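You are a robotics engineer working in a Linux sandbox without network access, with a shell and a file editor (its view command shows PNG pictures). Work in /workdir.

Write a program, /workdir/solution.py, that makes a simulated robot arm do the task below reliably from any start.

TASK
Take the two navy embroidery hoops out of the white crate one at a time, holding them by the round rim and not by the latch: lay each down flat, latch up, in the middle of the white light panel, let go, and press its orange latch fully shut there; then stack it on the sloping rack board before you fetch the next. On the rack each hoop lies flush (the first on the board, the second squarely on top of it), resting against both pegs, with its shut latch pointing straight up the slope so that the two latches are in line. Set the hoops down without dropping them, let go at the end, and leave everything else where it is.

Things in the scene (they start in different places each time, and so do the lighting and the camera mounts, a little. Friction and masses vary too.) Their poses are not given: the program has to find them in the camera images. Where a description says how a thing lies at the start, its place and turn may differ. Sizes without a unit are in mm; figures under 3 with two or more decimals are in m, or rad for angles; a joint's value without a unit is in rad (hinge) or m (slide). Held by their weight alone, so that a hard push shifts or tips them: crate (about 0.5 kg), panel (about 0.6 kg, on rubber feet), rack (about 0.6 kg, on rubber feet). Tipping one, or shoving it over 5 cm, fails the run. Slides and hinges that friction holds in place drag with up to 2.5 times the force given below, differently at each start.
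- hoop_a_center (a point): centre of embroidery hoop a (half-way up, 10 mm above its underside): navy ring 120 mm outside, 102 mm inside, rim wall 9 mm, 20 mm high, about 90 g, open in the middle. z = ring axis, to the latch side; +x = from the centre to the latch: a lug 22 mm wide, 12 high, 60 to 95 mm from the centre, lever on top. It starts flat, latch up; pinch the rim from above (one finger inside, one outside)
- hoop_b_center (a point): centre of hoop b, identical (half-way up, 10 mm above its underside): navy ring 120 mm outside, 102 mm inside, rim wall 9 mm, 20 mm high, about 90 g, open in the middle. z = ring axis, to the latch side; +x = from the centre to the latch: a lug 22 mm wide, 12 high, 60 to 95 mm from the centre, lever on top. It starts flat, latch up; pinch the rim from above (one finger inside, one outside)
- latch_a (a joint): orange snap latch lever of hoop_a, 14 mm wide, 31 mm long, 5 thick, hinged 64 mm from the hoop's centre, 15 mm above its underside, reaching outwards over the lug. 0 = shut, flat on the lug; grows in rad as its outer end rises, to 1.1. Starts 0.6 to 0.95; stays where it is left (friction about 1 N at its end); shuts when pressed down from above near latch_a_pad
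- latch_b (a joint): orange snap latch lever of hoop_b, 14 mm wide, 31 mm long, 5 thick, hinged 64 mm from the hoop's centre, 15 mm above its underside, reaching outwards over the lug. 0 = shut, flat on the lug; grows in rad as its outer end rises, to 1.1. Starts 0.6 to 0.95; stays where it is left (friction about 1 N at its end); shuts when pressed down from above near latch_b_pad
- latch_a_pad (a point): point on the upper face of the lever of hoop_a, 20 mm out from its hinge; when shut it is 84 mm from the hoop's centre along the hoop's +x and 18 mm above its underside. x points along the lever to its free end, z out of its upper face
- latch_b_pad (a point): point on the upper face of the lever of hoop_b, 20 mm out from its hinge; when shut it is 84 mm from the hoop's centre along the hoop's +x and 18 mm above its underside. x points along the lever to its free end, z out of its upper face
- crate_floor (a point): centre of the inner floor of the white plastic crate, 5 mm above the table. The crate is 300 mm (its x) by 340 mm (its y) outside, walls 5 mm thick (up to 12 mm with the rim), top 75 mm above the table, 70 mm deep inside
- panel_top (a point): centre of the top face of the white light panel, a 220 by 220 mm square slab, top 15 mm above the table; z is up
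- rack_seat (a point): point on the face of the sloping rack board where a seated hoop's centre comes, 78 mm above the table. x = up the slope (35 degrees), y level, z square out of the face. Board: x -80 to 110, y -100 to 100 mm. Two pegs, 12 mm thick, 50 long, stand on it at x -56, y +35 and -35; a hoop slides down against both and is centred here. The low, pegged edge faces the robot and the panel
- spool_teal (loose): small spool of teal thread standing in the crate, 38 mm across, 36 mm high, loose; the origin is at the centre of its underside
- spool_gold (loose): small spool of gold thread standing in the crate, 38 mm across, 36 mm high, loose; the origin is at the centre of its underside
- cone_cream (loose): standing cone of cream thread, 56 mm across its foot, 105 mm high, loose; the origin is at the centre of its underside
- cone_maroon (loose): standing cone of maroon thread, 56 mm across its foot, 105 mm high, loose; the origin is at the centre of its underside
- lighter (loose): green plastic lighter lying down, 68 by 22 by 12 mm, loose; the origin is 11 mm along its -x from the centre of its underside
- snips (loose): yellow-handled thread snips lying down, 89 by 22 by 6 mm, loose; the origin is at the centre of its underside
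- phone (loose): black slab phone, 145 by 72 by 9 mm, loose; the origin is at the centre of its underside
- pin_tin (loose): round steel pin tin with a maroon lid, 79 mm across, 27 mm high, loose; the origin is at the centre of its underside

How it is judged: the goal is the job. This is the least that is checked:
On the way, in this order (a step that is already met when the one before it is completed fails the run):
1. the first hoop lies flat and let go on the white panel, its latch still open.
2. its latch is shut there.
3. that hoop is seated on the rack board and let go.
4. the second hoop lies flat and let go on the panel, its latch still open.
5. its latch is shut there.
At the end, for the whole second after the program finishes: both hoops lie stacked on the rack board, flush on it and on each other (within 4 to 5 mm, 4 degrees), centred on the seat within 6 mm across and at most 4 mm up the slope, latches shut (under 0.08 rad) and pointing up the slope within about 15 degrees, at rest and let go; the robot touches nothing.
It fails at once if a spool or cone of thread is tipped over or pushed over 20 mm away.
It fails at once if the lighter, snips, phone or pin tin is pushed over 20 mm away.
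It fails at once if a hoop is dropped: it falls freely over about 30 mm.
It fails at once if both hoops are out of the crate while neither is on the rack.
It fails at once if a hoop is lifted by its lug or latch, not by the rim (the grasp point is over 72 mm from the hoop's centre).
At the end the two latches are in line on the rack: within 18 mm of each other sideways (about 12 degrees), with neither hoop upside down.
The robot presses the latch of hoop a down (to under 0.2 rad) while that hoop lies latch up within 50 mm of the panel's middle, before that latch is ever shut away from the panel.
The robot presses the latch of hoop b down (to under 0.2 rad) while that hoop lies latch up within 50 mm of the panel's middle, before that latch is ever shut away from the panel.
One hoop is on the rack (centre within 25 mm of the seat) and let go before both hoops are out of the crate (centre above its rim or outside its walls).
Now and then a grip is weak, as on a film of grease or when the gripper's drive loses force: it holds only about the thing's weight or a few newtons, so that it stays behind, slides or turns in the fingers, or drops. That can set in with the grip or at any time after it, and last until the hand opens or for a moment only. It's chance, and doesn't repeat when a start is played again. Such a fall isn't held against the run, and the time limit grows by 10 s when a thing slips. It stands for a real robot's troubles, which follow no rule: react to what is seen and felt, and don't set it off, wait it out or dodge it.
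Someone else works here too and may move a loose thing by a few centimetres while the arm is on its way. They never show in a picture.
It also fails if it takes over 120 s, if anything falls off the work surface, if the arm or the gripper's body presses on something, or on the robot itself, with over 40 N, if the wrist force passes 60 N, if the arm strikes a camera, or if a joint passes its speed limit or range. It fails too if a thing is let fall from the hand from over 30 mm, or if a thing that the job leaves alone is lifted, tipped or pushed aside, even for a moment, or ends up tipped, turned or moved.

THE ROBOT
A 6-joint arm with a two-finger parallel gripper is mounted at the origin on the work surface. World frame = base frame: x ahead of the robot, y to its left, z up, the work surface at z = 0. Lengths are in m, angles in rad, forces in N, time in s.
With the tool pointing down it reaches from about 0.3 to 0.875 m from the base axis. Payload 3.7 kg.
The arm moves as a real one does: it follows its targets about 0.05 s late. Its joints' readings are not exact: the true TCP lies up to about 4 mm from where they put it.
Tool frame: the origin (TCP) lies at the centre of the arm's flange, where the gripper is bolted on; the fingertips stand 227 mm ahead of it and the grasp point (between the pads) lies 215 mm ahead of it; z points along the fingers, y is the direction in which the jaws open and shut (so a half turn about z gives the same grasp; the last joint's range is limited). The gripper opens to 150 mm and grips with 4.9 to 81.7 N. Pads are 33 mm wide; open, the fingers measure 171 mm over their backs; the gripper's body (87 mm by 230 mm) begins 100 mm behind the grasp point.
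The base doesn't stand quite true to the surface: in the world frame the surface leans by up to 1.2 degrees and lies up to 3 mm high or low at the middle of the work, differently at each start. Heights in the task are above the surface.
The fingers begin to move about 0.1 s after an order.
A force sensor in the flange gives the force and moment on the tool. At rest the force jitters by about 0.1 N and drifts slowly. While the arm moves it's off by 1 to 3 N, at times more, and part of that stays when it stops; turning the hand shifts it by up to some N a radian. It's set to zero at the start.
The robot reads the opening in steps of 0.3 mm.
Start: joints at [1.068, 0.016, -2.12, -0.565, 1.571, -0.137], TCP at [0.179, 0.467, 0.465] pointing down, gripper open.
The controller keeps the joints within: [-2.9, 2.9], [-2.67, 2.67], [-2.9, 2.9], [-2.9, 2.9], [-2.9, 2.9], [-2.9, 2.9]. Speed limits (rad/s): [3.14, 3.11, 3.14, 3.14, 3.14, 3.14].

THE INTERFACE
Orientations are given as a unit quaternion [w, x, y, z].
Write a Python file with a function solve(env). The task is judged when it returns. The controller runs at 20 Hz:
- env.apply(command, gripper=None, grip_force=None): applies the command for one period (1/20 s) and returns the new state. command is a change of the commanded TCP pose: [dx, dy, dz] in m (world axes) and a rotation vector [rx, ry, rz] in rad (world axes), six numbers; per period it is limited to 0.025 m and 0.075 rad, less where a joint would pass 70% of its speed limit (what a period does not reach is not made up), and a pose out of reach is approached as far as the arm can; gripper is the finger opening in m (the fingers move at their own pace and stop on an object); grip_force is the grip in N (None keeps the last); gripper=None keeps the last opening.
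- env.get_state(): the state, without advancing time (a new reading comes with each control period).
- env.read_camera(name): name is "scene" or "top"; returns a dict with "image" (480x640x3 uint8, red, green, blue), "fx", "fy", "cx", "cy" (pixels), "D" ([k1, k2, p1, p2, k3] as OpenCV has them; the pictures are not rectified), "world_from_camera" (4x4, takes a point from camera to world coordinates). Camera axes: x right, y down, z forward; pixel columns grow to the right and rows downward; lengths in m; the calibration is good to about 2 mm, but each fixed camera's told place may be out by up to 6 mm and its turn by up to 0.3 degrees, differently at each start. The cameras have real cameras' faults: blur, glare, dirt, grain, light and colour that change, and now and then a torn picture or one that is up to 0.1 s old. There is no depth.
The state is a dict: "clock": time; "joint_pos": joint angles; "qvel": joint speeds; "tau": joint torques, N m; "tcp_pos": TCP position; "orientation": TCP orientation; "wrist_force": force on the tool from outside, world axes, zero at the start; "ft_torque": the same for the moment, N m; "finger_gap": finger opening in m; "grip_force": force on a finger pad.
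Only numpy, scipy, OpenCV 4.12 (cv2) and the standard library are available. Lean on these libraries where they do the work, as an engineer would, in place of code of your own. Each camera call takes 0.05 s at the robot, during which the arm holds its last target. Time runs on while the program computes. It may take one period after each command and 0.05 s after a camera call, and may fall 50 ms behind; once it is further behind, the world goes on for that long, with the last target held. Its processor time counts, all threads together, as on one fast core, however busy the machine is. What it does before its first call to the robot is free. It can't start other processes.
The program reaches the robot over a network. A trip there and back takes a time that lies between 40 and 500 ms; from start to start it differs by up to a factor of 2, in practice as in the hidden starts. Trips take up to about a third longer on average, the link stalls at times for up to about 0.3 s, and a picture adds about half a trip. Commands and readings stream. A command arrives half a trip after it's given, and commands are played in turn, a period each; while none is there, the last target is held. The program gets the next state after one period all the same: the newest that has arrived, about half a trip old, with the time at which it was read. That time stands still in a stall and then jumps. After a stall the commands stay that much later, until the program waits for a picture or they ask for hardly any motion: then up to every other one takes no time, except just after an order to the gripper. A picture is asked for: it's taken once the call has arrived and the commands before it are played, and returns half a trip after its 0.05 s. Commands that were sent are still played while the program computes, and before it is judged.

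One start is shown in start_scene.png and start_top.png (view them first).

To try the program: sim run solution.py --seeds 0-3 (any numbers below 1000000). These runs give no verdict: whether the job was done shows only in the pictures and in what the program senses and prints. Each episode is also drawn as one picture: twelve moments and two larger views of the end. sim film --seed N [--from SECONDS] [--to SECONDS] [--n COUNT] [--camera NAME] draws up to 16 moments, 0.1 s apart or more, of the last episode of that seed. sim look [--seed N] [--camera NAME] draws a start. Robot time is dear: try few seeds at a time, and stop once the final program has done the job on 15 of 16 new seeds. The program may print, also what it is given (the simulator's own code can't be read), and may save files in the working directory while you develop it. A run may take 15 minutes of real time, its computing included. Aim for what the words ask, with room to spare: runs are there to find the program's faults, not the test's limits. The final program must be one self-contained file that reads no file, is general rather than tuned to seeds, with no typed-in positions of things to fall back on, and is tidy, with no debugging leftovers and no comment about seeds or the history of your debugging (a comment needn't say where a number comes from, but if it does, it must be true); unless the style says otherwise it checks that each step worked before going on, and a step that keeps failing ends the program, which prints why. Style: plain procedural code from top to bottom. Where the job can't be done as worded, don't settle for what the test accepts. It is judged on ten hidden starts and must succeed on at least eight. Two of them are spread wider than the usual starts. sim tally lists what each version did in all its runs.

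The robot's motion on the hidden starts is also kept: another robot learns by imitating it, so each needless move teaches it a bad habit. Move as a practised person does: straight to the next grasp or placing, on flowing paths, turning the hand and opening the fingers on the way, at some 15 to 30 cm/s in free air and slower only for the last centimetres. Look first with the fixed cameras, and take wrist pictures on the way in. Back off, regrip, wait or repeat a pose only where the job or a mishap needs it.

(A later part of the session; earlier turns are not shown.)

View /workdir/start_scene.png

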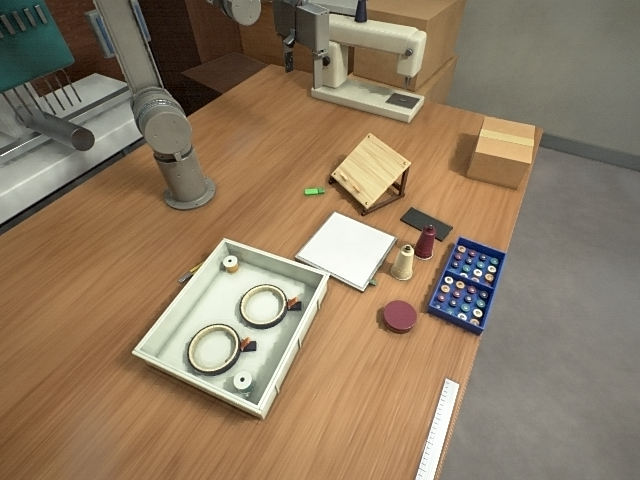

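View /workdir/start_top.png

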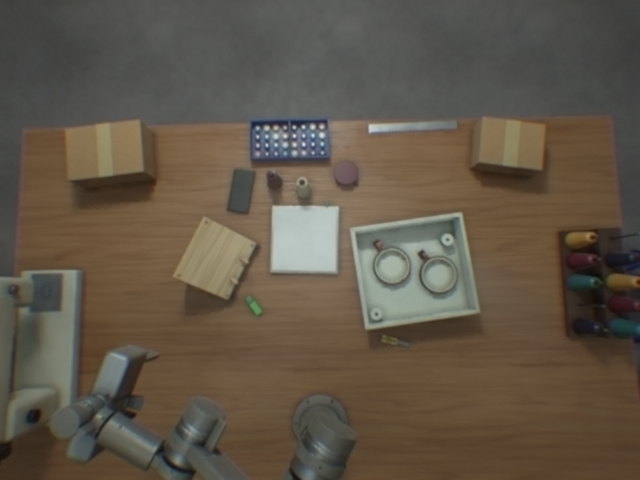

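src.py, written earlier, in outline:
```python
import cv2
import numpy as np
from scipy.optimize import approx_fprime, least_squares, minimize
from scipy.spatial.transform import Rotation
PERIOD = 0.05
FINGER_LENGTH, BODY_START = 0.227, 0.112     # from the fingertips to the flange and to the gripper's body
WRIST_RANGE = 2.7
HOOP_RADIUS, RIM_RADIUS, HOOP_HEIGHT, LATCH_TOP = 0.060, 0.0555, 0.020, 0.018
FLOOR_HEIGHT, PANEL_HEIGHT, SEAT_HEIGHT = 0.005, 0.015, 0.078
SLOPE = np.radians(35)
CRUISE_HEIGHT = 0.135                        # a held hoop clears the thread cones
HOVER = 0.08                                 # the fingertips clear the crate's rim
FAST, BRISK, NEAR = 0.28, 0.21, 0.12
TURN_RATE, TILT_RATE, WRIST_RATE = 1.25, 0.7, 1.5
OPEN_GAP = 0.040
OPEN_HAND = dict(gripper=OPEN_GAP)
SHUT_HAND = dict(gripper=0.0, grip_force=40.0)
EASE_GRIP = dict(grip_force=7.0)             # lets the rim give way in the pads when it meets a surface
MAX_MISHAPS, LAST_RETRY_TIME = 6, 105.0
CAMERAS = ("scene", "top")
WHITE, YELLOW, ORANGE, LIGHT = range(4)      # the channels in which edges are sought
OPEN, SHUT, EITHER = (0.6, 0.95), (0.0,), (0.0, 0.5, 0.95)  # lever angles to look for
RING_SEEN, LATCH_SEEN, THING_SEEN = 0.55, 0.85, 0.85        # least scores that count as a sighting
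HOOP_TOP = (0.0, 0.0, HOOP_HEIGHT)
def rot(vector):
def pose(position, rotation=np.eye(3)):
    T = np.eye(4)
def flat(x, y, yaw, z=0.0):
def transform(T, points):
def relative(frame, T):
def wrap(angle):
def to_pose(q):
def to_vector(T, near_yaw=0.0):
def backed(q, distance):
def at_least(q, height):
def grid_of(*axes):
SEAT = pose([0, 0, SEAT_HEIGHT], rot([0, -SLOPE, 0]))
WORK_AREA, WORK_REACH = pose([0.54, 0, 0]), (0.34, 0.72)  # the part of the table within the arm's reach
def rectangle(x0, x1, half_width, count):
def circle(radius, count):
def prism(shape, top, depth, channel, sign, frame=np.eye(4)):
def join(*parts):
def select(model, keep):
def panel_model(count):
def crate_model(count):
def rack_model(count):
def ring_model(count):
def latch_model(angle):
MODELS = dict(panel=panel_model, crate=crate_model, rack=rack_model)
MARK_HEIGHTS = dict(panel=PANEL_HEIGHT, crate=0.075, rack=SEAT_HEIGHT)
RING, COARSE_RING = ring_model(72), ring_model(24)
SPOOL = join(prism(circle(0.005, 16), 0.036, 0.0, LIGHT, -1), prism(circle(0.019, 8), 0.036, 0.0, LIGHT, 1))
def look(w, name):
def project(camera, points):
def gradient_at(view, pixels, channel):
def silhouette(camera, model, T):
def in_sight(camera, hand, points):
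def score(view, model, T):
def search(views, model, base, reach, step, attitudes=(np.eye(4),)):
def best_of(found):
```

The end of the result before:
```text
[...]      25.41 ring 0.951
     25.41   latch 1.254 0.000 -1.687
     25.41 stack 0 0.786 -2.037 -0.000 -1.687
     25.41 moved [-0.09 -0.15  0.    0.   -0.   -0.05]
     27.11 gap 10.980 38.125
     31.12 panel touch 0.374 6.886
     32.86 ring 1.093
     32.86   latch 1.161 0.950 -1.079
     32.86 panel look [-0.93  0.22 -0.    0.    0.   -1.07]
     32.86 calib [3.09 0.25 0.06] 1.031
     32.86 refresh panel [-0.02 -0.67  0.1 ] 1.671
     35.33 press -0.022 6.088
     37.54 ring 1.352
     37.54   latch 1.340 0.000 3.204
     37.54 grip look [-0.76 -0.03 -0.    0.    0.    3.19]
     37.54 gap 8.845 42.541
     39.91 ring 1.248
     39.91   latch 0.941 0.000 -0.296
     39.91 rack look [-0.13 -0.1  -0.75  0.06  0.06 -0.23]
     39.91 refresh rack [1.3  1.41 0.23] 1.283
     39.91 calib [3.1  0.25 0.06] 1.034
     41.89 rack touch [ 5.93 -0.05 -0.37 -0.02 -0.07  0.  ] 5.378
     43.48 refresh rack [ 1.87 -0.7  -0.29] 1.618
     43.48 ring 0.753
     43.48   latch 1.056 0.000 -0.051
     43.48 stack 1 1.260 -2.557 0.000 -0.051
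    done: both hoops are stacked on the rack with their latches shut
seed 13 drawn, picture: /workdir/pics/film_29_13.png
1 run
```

```bash
cd /workdir; cat > lib.py <<'E'
import pickle,cv2,numpy as np,copy
import src as S
S.note=lambda *a:None
np.set_printoptions(precision=1,suppress=True,linewidth=200)
class Env:
    def __init__(s,sh): s.sh=sh
    def read_camera(s,n): return s.sh['shot']
    def get_state(s): return s.sh['state']
def load(seed): return pickle.load(open('data/log%s.pkl'%seed,'rb'))
def view(sh,w=None):
    w=copy.deepcopy(w or sh['w']); w['hand']=sh['w']['hand']; w['env']=Env(sh); return w,S.look(w,sh['name'])
def crop(sh,v,p,r,f,items):
    c=np.clip(S.project(v['camera'],p).astype(int),r,[640-r,480-r])
    big=cv2.resize(sh['shot']['image'][c[1]-r:c[1]+r,c[0]-r:c[0]+r,::-1],None,fx=f,fy=f,interpolation=cv2.INTER_CUBIC)
    for m,T,col in items:
        for u in S.silhouette(v['camera'],m,T)[1]: cv2.circle(big,tuple(np.int32((u-c+r+.5)*f)),1,col,-1)
    return big
def tile(T,n,name):
    while len(T)%n: T.append(T[0]*0)
    cv2.imwrite(name,np.vstack([np.hstack(T[i:i+n]) for i in range(0,len(T),n)]))
E
cat > t5.py <<'E'
from lib import *
T=[];G=[]
for s in (0,5,13,2,4,11):
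    L,SH=load(s)
    sh=SH[-1] if s not in(2,) else SH[-1]
    w,v=view(sh); R=S.place_of(w,'rack')
    f,val=S.fit_outline(v,S.rack_model(24),R,0.008)
    h,_=S.fit_outline(v,S.RING,S.seat_of(w,1),0.008)
    Rh=h@S.pose([0,0,-.02])@np.linalg.inv(S.SEAT)
    print(s,S.to_vector(S.relative(Rh,f))*[1e3,1e3,1e3,57,57,57])
    T.append(crop(sh,v,S.seat_of(w,0)[:3,3]+[0,0,.01],48,7,[(S.rack_model(16),f,(255,0,0)),(S.rack_model(16),Rh,(0,255,0)),(S.ring_model(24),h,(0,255,0))]))
    if s in(0,5,13):
      for sh in SH[2:]:
        if sh['w']['hand'][2]<0.035:
            w,v=view(sh); G.append(crop(sh,v,w['hoop'][:3,3]+[0.02,.03,.02],40,6,[(S.latch_model(0),w['hoop'],(0,255,0))]))
tile(T,3,'z1.png'); tile(G,4,'z2.png')
E
python3 t5.py
```

View /workdir/z1.png

View /workdir/z2.png

```text
0 [ 2.3  5.  -1.2  0.  -0.  -1.4]
5 [ 2.1  4.7 -0.7  0.  -0.  -1. ]
13 [ 1.1  2.  -0.7  0.  -0.  -0.2]
2 [ 2.1  4.1 -1.4 -0.   0.  -0.8]
4 [ 1.3  1.8 -0.5  0.  -0.  -0.2]
11 [ 1.   3.6 -0.7 -0.  -0.   0.2]
```

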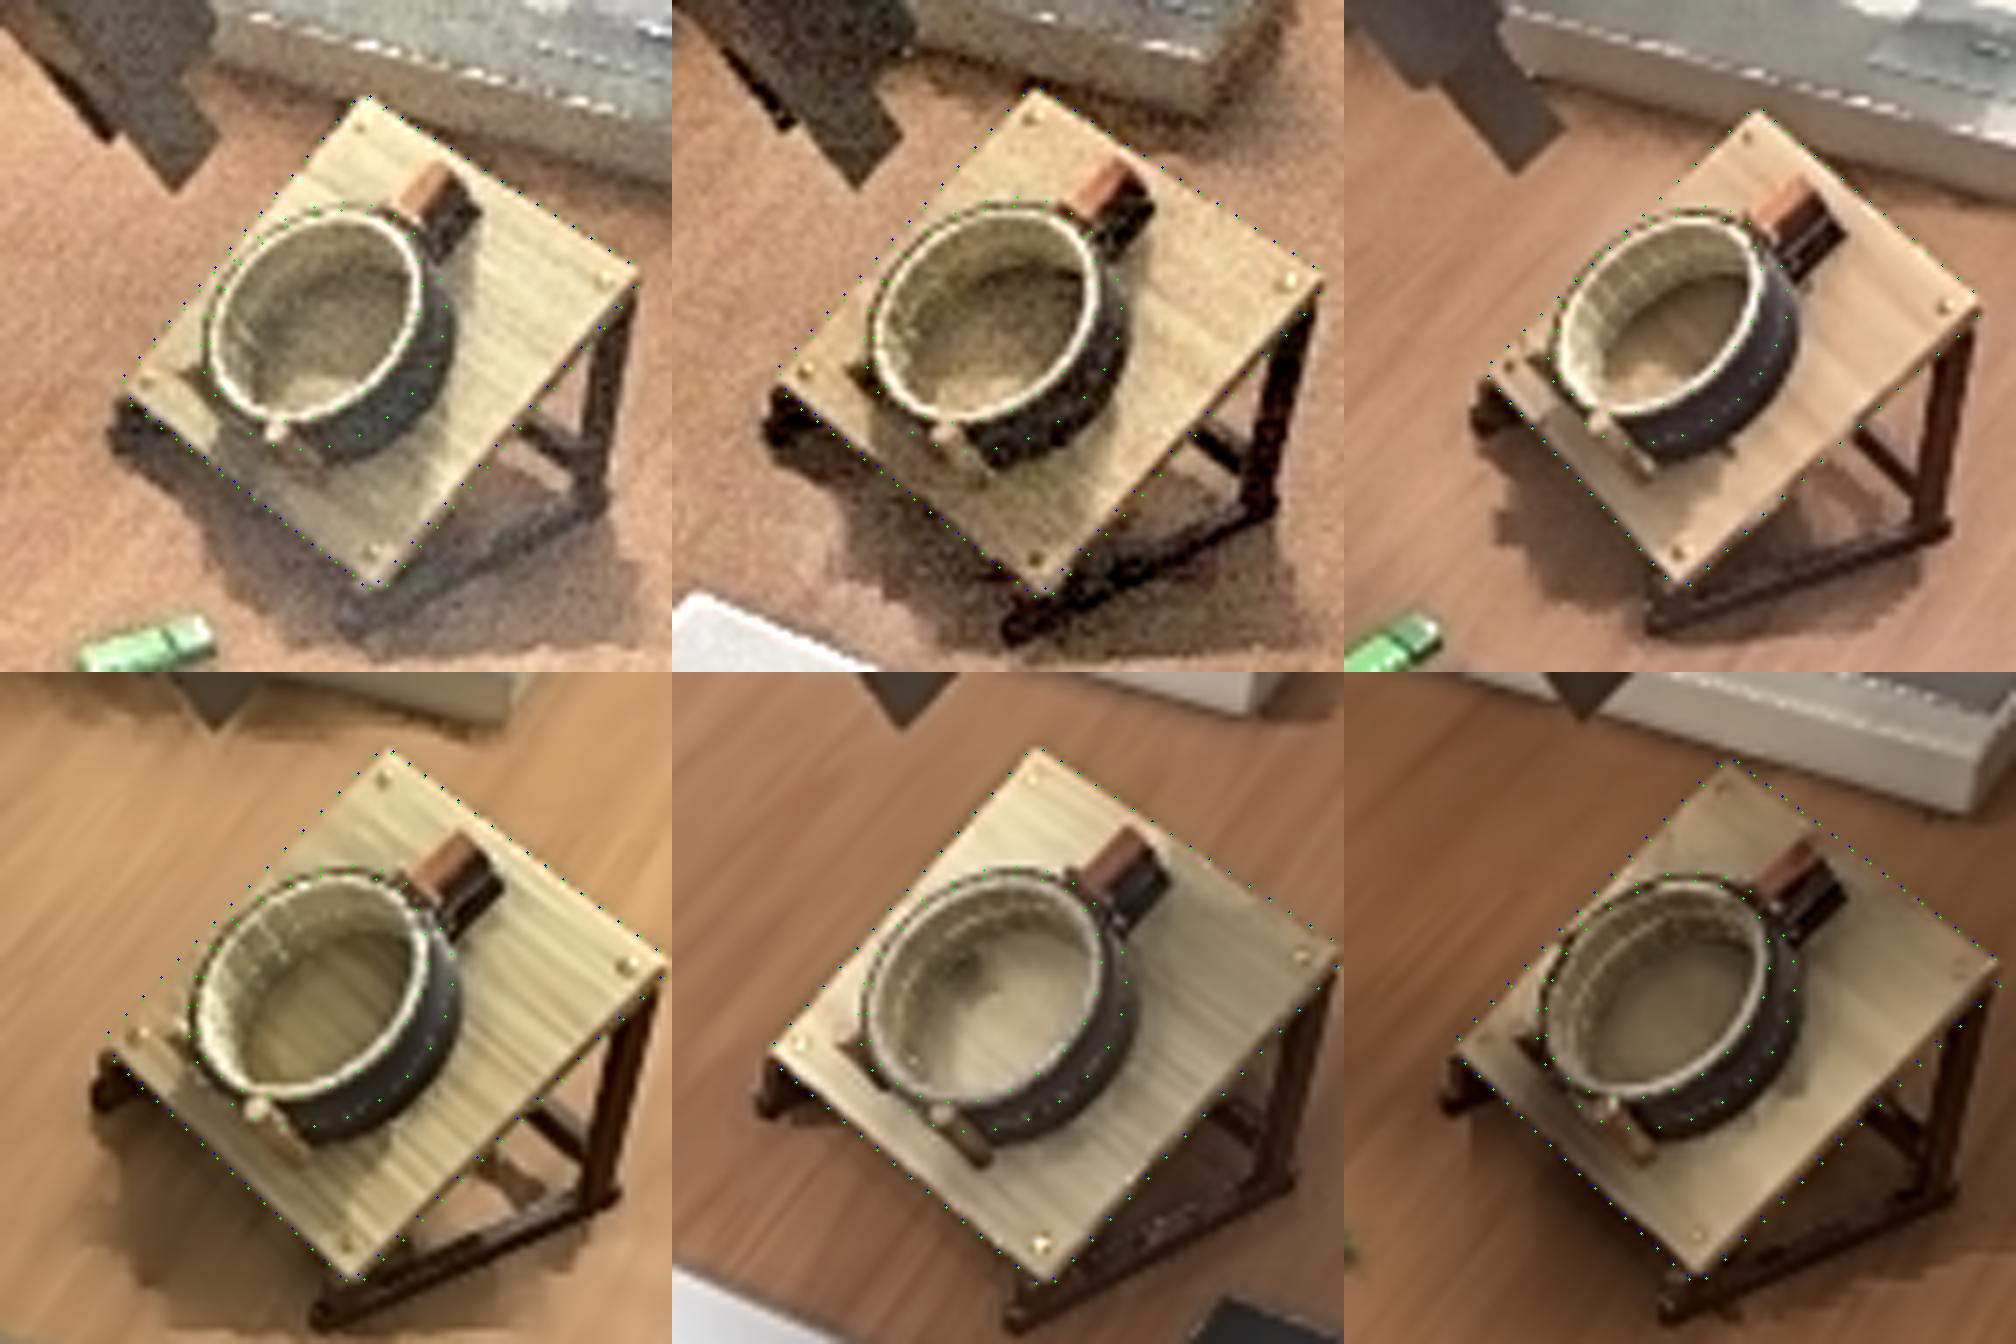

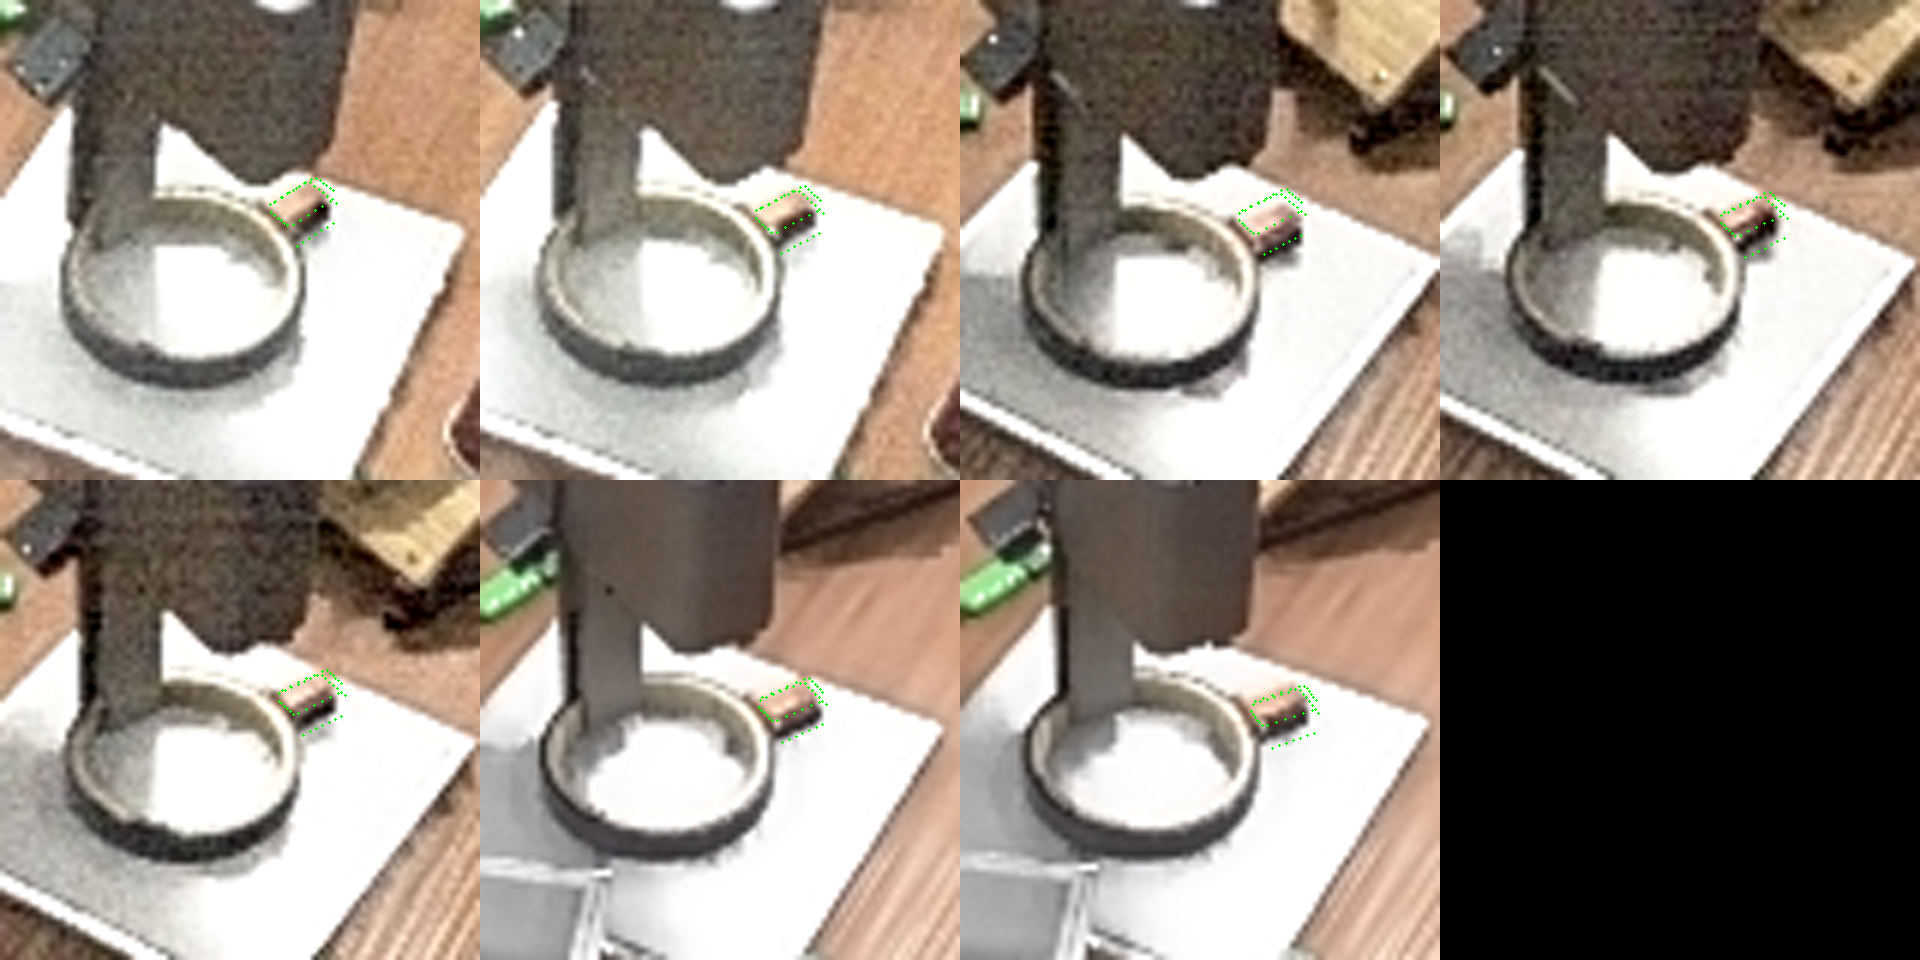

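```bash
cd /workdir; cat > t6.py <<'E'
from lib import *
D=[]
for s in (0,5,13,2,4,11):
    L,SH=load(s)
    for sh in SH[2:]:
        last=sh is SH[-1]
        if sh['name']=='scene' and (last or (sh['w']['hand'][1]<-0.1 and sh['state']['clock']>20)):
            w,v=view(sh); lv=int(last)
            M=S.RING if not last else S.RING
            h,val=S.fit_outline(v,M,S.seat_of(w,lv),0.008)
            D.append((s,sh,w,v,h@S.pose([0,0,-.02*lv])@np.linalg.inv(S.SEAT)))
def grad(ch,noise):
    gx,gy=(cv2.Sobel(ch,cv2.CV_32F,*o,scale=1/8) for o in((1,0),(0,1)))
    c=cv2.sqrt(cv2.blur(gx*gx+gy*gy,(15,15))+noise**2); return cv2.merge([gx/c,gy/c])
def kk(r,g): return float(np.median((g/r)[150:400:4,100:450:4]))
CH={'log':lambda r,g,b:grad(cv2.log(g/r),.003),'lum':lambda r,g,b:grad(r+g+b,2.),'g':lambda r,g,b:grad(g,.7),
 'lin':lambda r,g,b:grad(g-kk(r,g)*r,.3),'lin.6':lambda r,g,b:grad(g-.6*r,.3),'lin.8':lambda r,g,b:grad(g-.8*r,.3)}
for name,f in CH.items():
  for d in (0,.004,.008):
   for g_ in (0,.001):
    E=[];V=[]
    for s,sh,w,v,Rh in D:
        r,g,b=cv2.split(cv2.GaussianBlur(sh['shot']['image'].astype(np.float32),(0,0),.7)+20)
        vv=dict(v,gradients=np.vstack([f(r,g,b)]*4))
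        M=S.prism(S.rectangle(-.08-g_,.11+g_,.1+g_,24),0,d,1,1,S.SEAT)
        F,val=S.fit_outline(vv,M,Rh,0.004); E.append(S.to_vector(S.relative(Rh,F))[[0,1,5]]*[1e3,1e3,57]);V.append(val)
    print(name,d,g_,np.mean(E,0),np.std(E,0),'%.2f %.2f'%(np.mean(V),np.min(V)))
E
python3 t6.py
```

```text
log 0 0 [ 0.1 -1.4  0.5] [0.4 0.8 0.6] 1.72 1.44
log 0 0.001 [ 0.3 -1.1  0.2] [0.3 0.8 0.6] 1.78 1.48
log 0.004 0 [0.3 0.4 0.1] [0.4 0.8 0.6] 1.76 1.47
log 0.004 0.001 [ 0.5  0.7 -0.2] [0.3 0.8 0.6] 1.79 1.47
log 0.008 0 [ 0.6  2.2 -0.3] [0.4 0.8 0.6] 1.76 1.46
log 0.008 0.001 [ 0.7  2.3 -0.6] [0.4 0.9 0.5] 1.75 1.41
lum 0 0 [ 0.7 -0.1  0.1] [0.2 0.7 0.4] 1.84 1.45
lum 0 0.001 [ 0.8  0.2 -0.3] [0.2 0.7 0.4] 1.78 1.44
lum 0.004 0 [ 1.   1.8 -0.4] [0.3 0.7 0.4] 1.83 1.46
lum 0.004 0.001 [ 1.   2.1 -0.8] [0.3 0.7 0.4] 1.73 1.43
lum 0.008 0 [ 1.1  3.6 -0.8] [0.3 0.8 0.4] 1.76 1.45
lum 0.008 0.001 [ 1.1  4.  -1.2] [0.3 1.  0.4] 1.62 1.38
g 0 0 [ 0.7 -0.1  0.1] [0.2 0.7 0.4] 1.86 1.49
g 0 0.001 [ 0.8  0.2 -0.3] [0.2 0.7 0.4] 1.81 1.49
g 0.004 0 [ 0.9  1.8 -0.4] [0.2 0.6 0.4] 1.86 1.51
g 0.004 0.001 [ 1.   2.1 -0.8] [0.3 0.7 0.4] 1.76 1.48
g 0.008 0 [ 1.1  3.6 -0.8] [0.3 0.8 0.4] 1.79 1.50
g 0.008 0.001 [ 1.2  4.  -1.2] [0.4 0.9 0.4] 1.66 1.41
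lin 0 0 [ 0.7 -0.2  0.1] [0.3 0.6 0.4] 2.00 1.84
lin 0 0.001 [ 0.8  0.2 -0.2] [0.3 0.7 0.4] 1.95 1.77
lin 0.004 0 [ 0.9  1.7 -0.3] [0.3 0.6 0.4] 1.99 1.82
lin 0.004 0.001 [ 1.   2.2 -0.7] [0.4 0.7 0.4] 1.89 1.70
lin 0.008 0 [ 1.1  3.7 -0.7] [0.3 0.7 0.4] 1.92 1.73
lin 0.008 0.001 [ 1.2  4.2 -1.1] [0.4 0.8 0.3] 1.80 1.58
lin.6 0 0 [ 0.7 -0.1  0.1] [0.2 0.7 0.4] 1.97 1.72
lin.6 0 0.001 [ 0.8  0.2 -0.3] [0.3 0.7 0.4] 1.91 1.72
lin.6 0.004 0 [ 0.9  1.8 -0.4] [0.3 0.6 0.4] 1.96 1.73
lin.6 0.004 0.001 [ 1.   2.1 -0.7] [0.3 0.7 0.3] 1.86 1.66
lin.6 0.008 0 [ 1.1  3.7 -0.8] [0.3 0.7 0.4] 1.89 1.69
lin.6 0.008 0.001 [ 1.2  4.1 -1.1] [0.3 0.9 0.3] 1.76 1.53
lin.8 0 0 [ 0.7 -0.2  0.1] [0.3 0.7 0.4] 2.01 1.84
lin.8 0 0.001 [ 0.8  0.2 -0.2] [0.3 0.7 0.4] 1.95 1.77
lin.8 0.004 0 [ 0.9  1.8 -0.4] [0.3 0.6 0.4] 1.99 1.82
lin.8 0.004 0.001 [ 1.   2.2 -0.7] [0.4 0.7 0.3] 1.90 1.70
lin.8 0.008 0 [ 1.1  3.7 -0.7] [0.3 0.7 0.4] 1.93 1.74
lin.8 0.008 0.001 [ 1.2  4.1 -1.1] [0.5 0.9 0.4] 1.80 1.58
```

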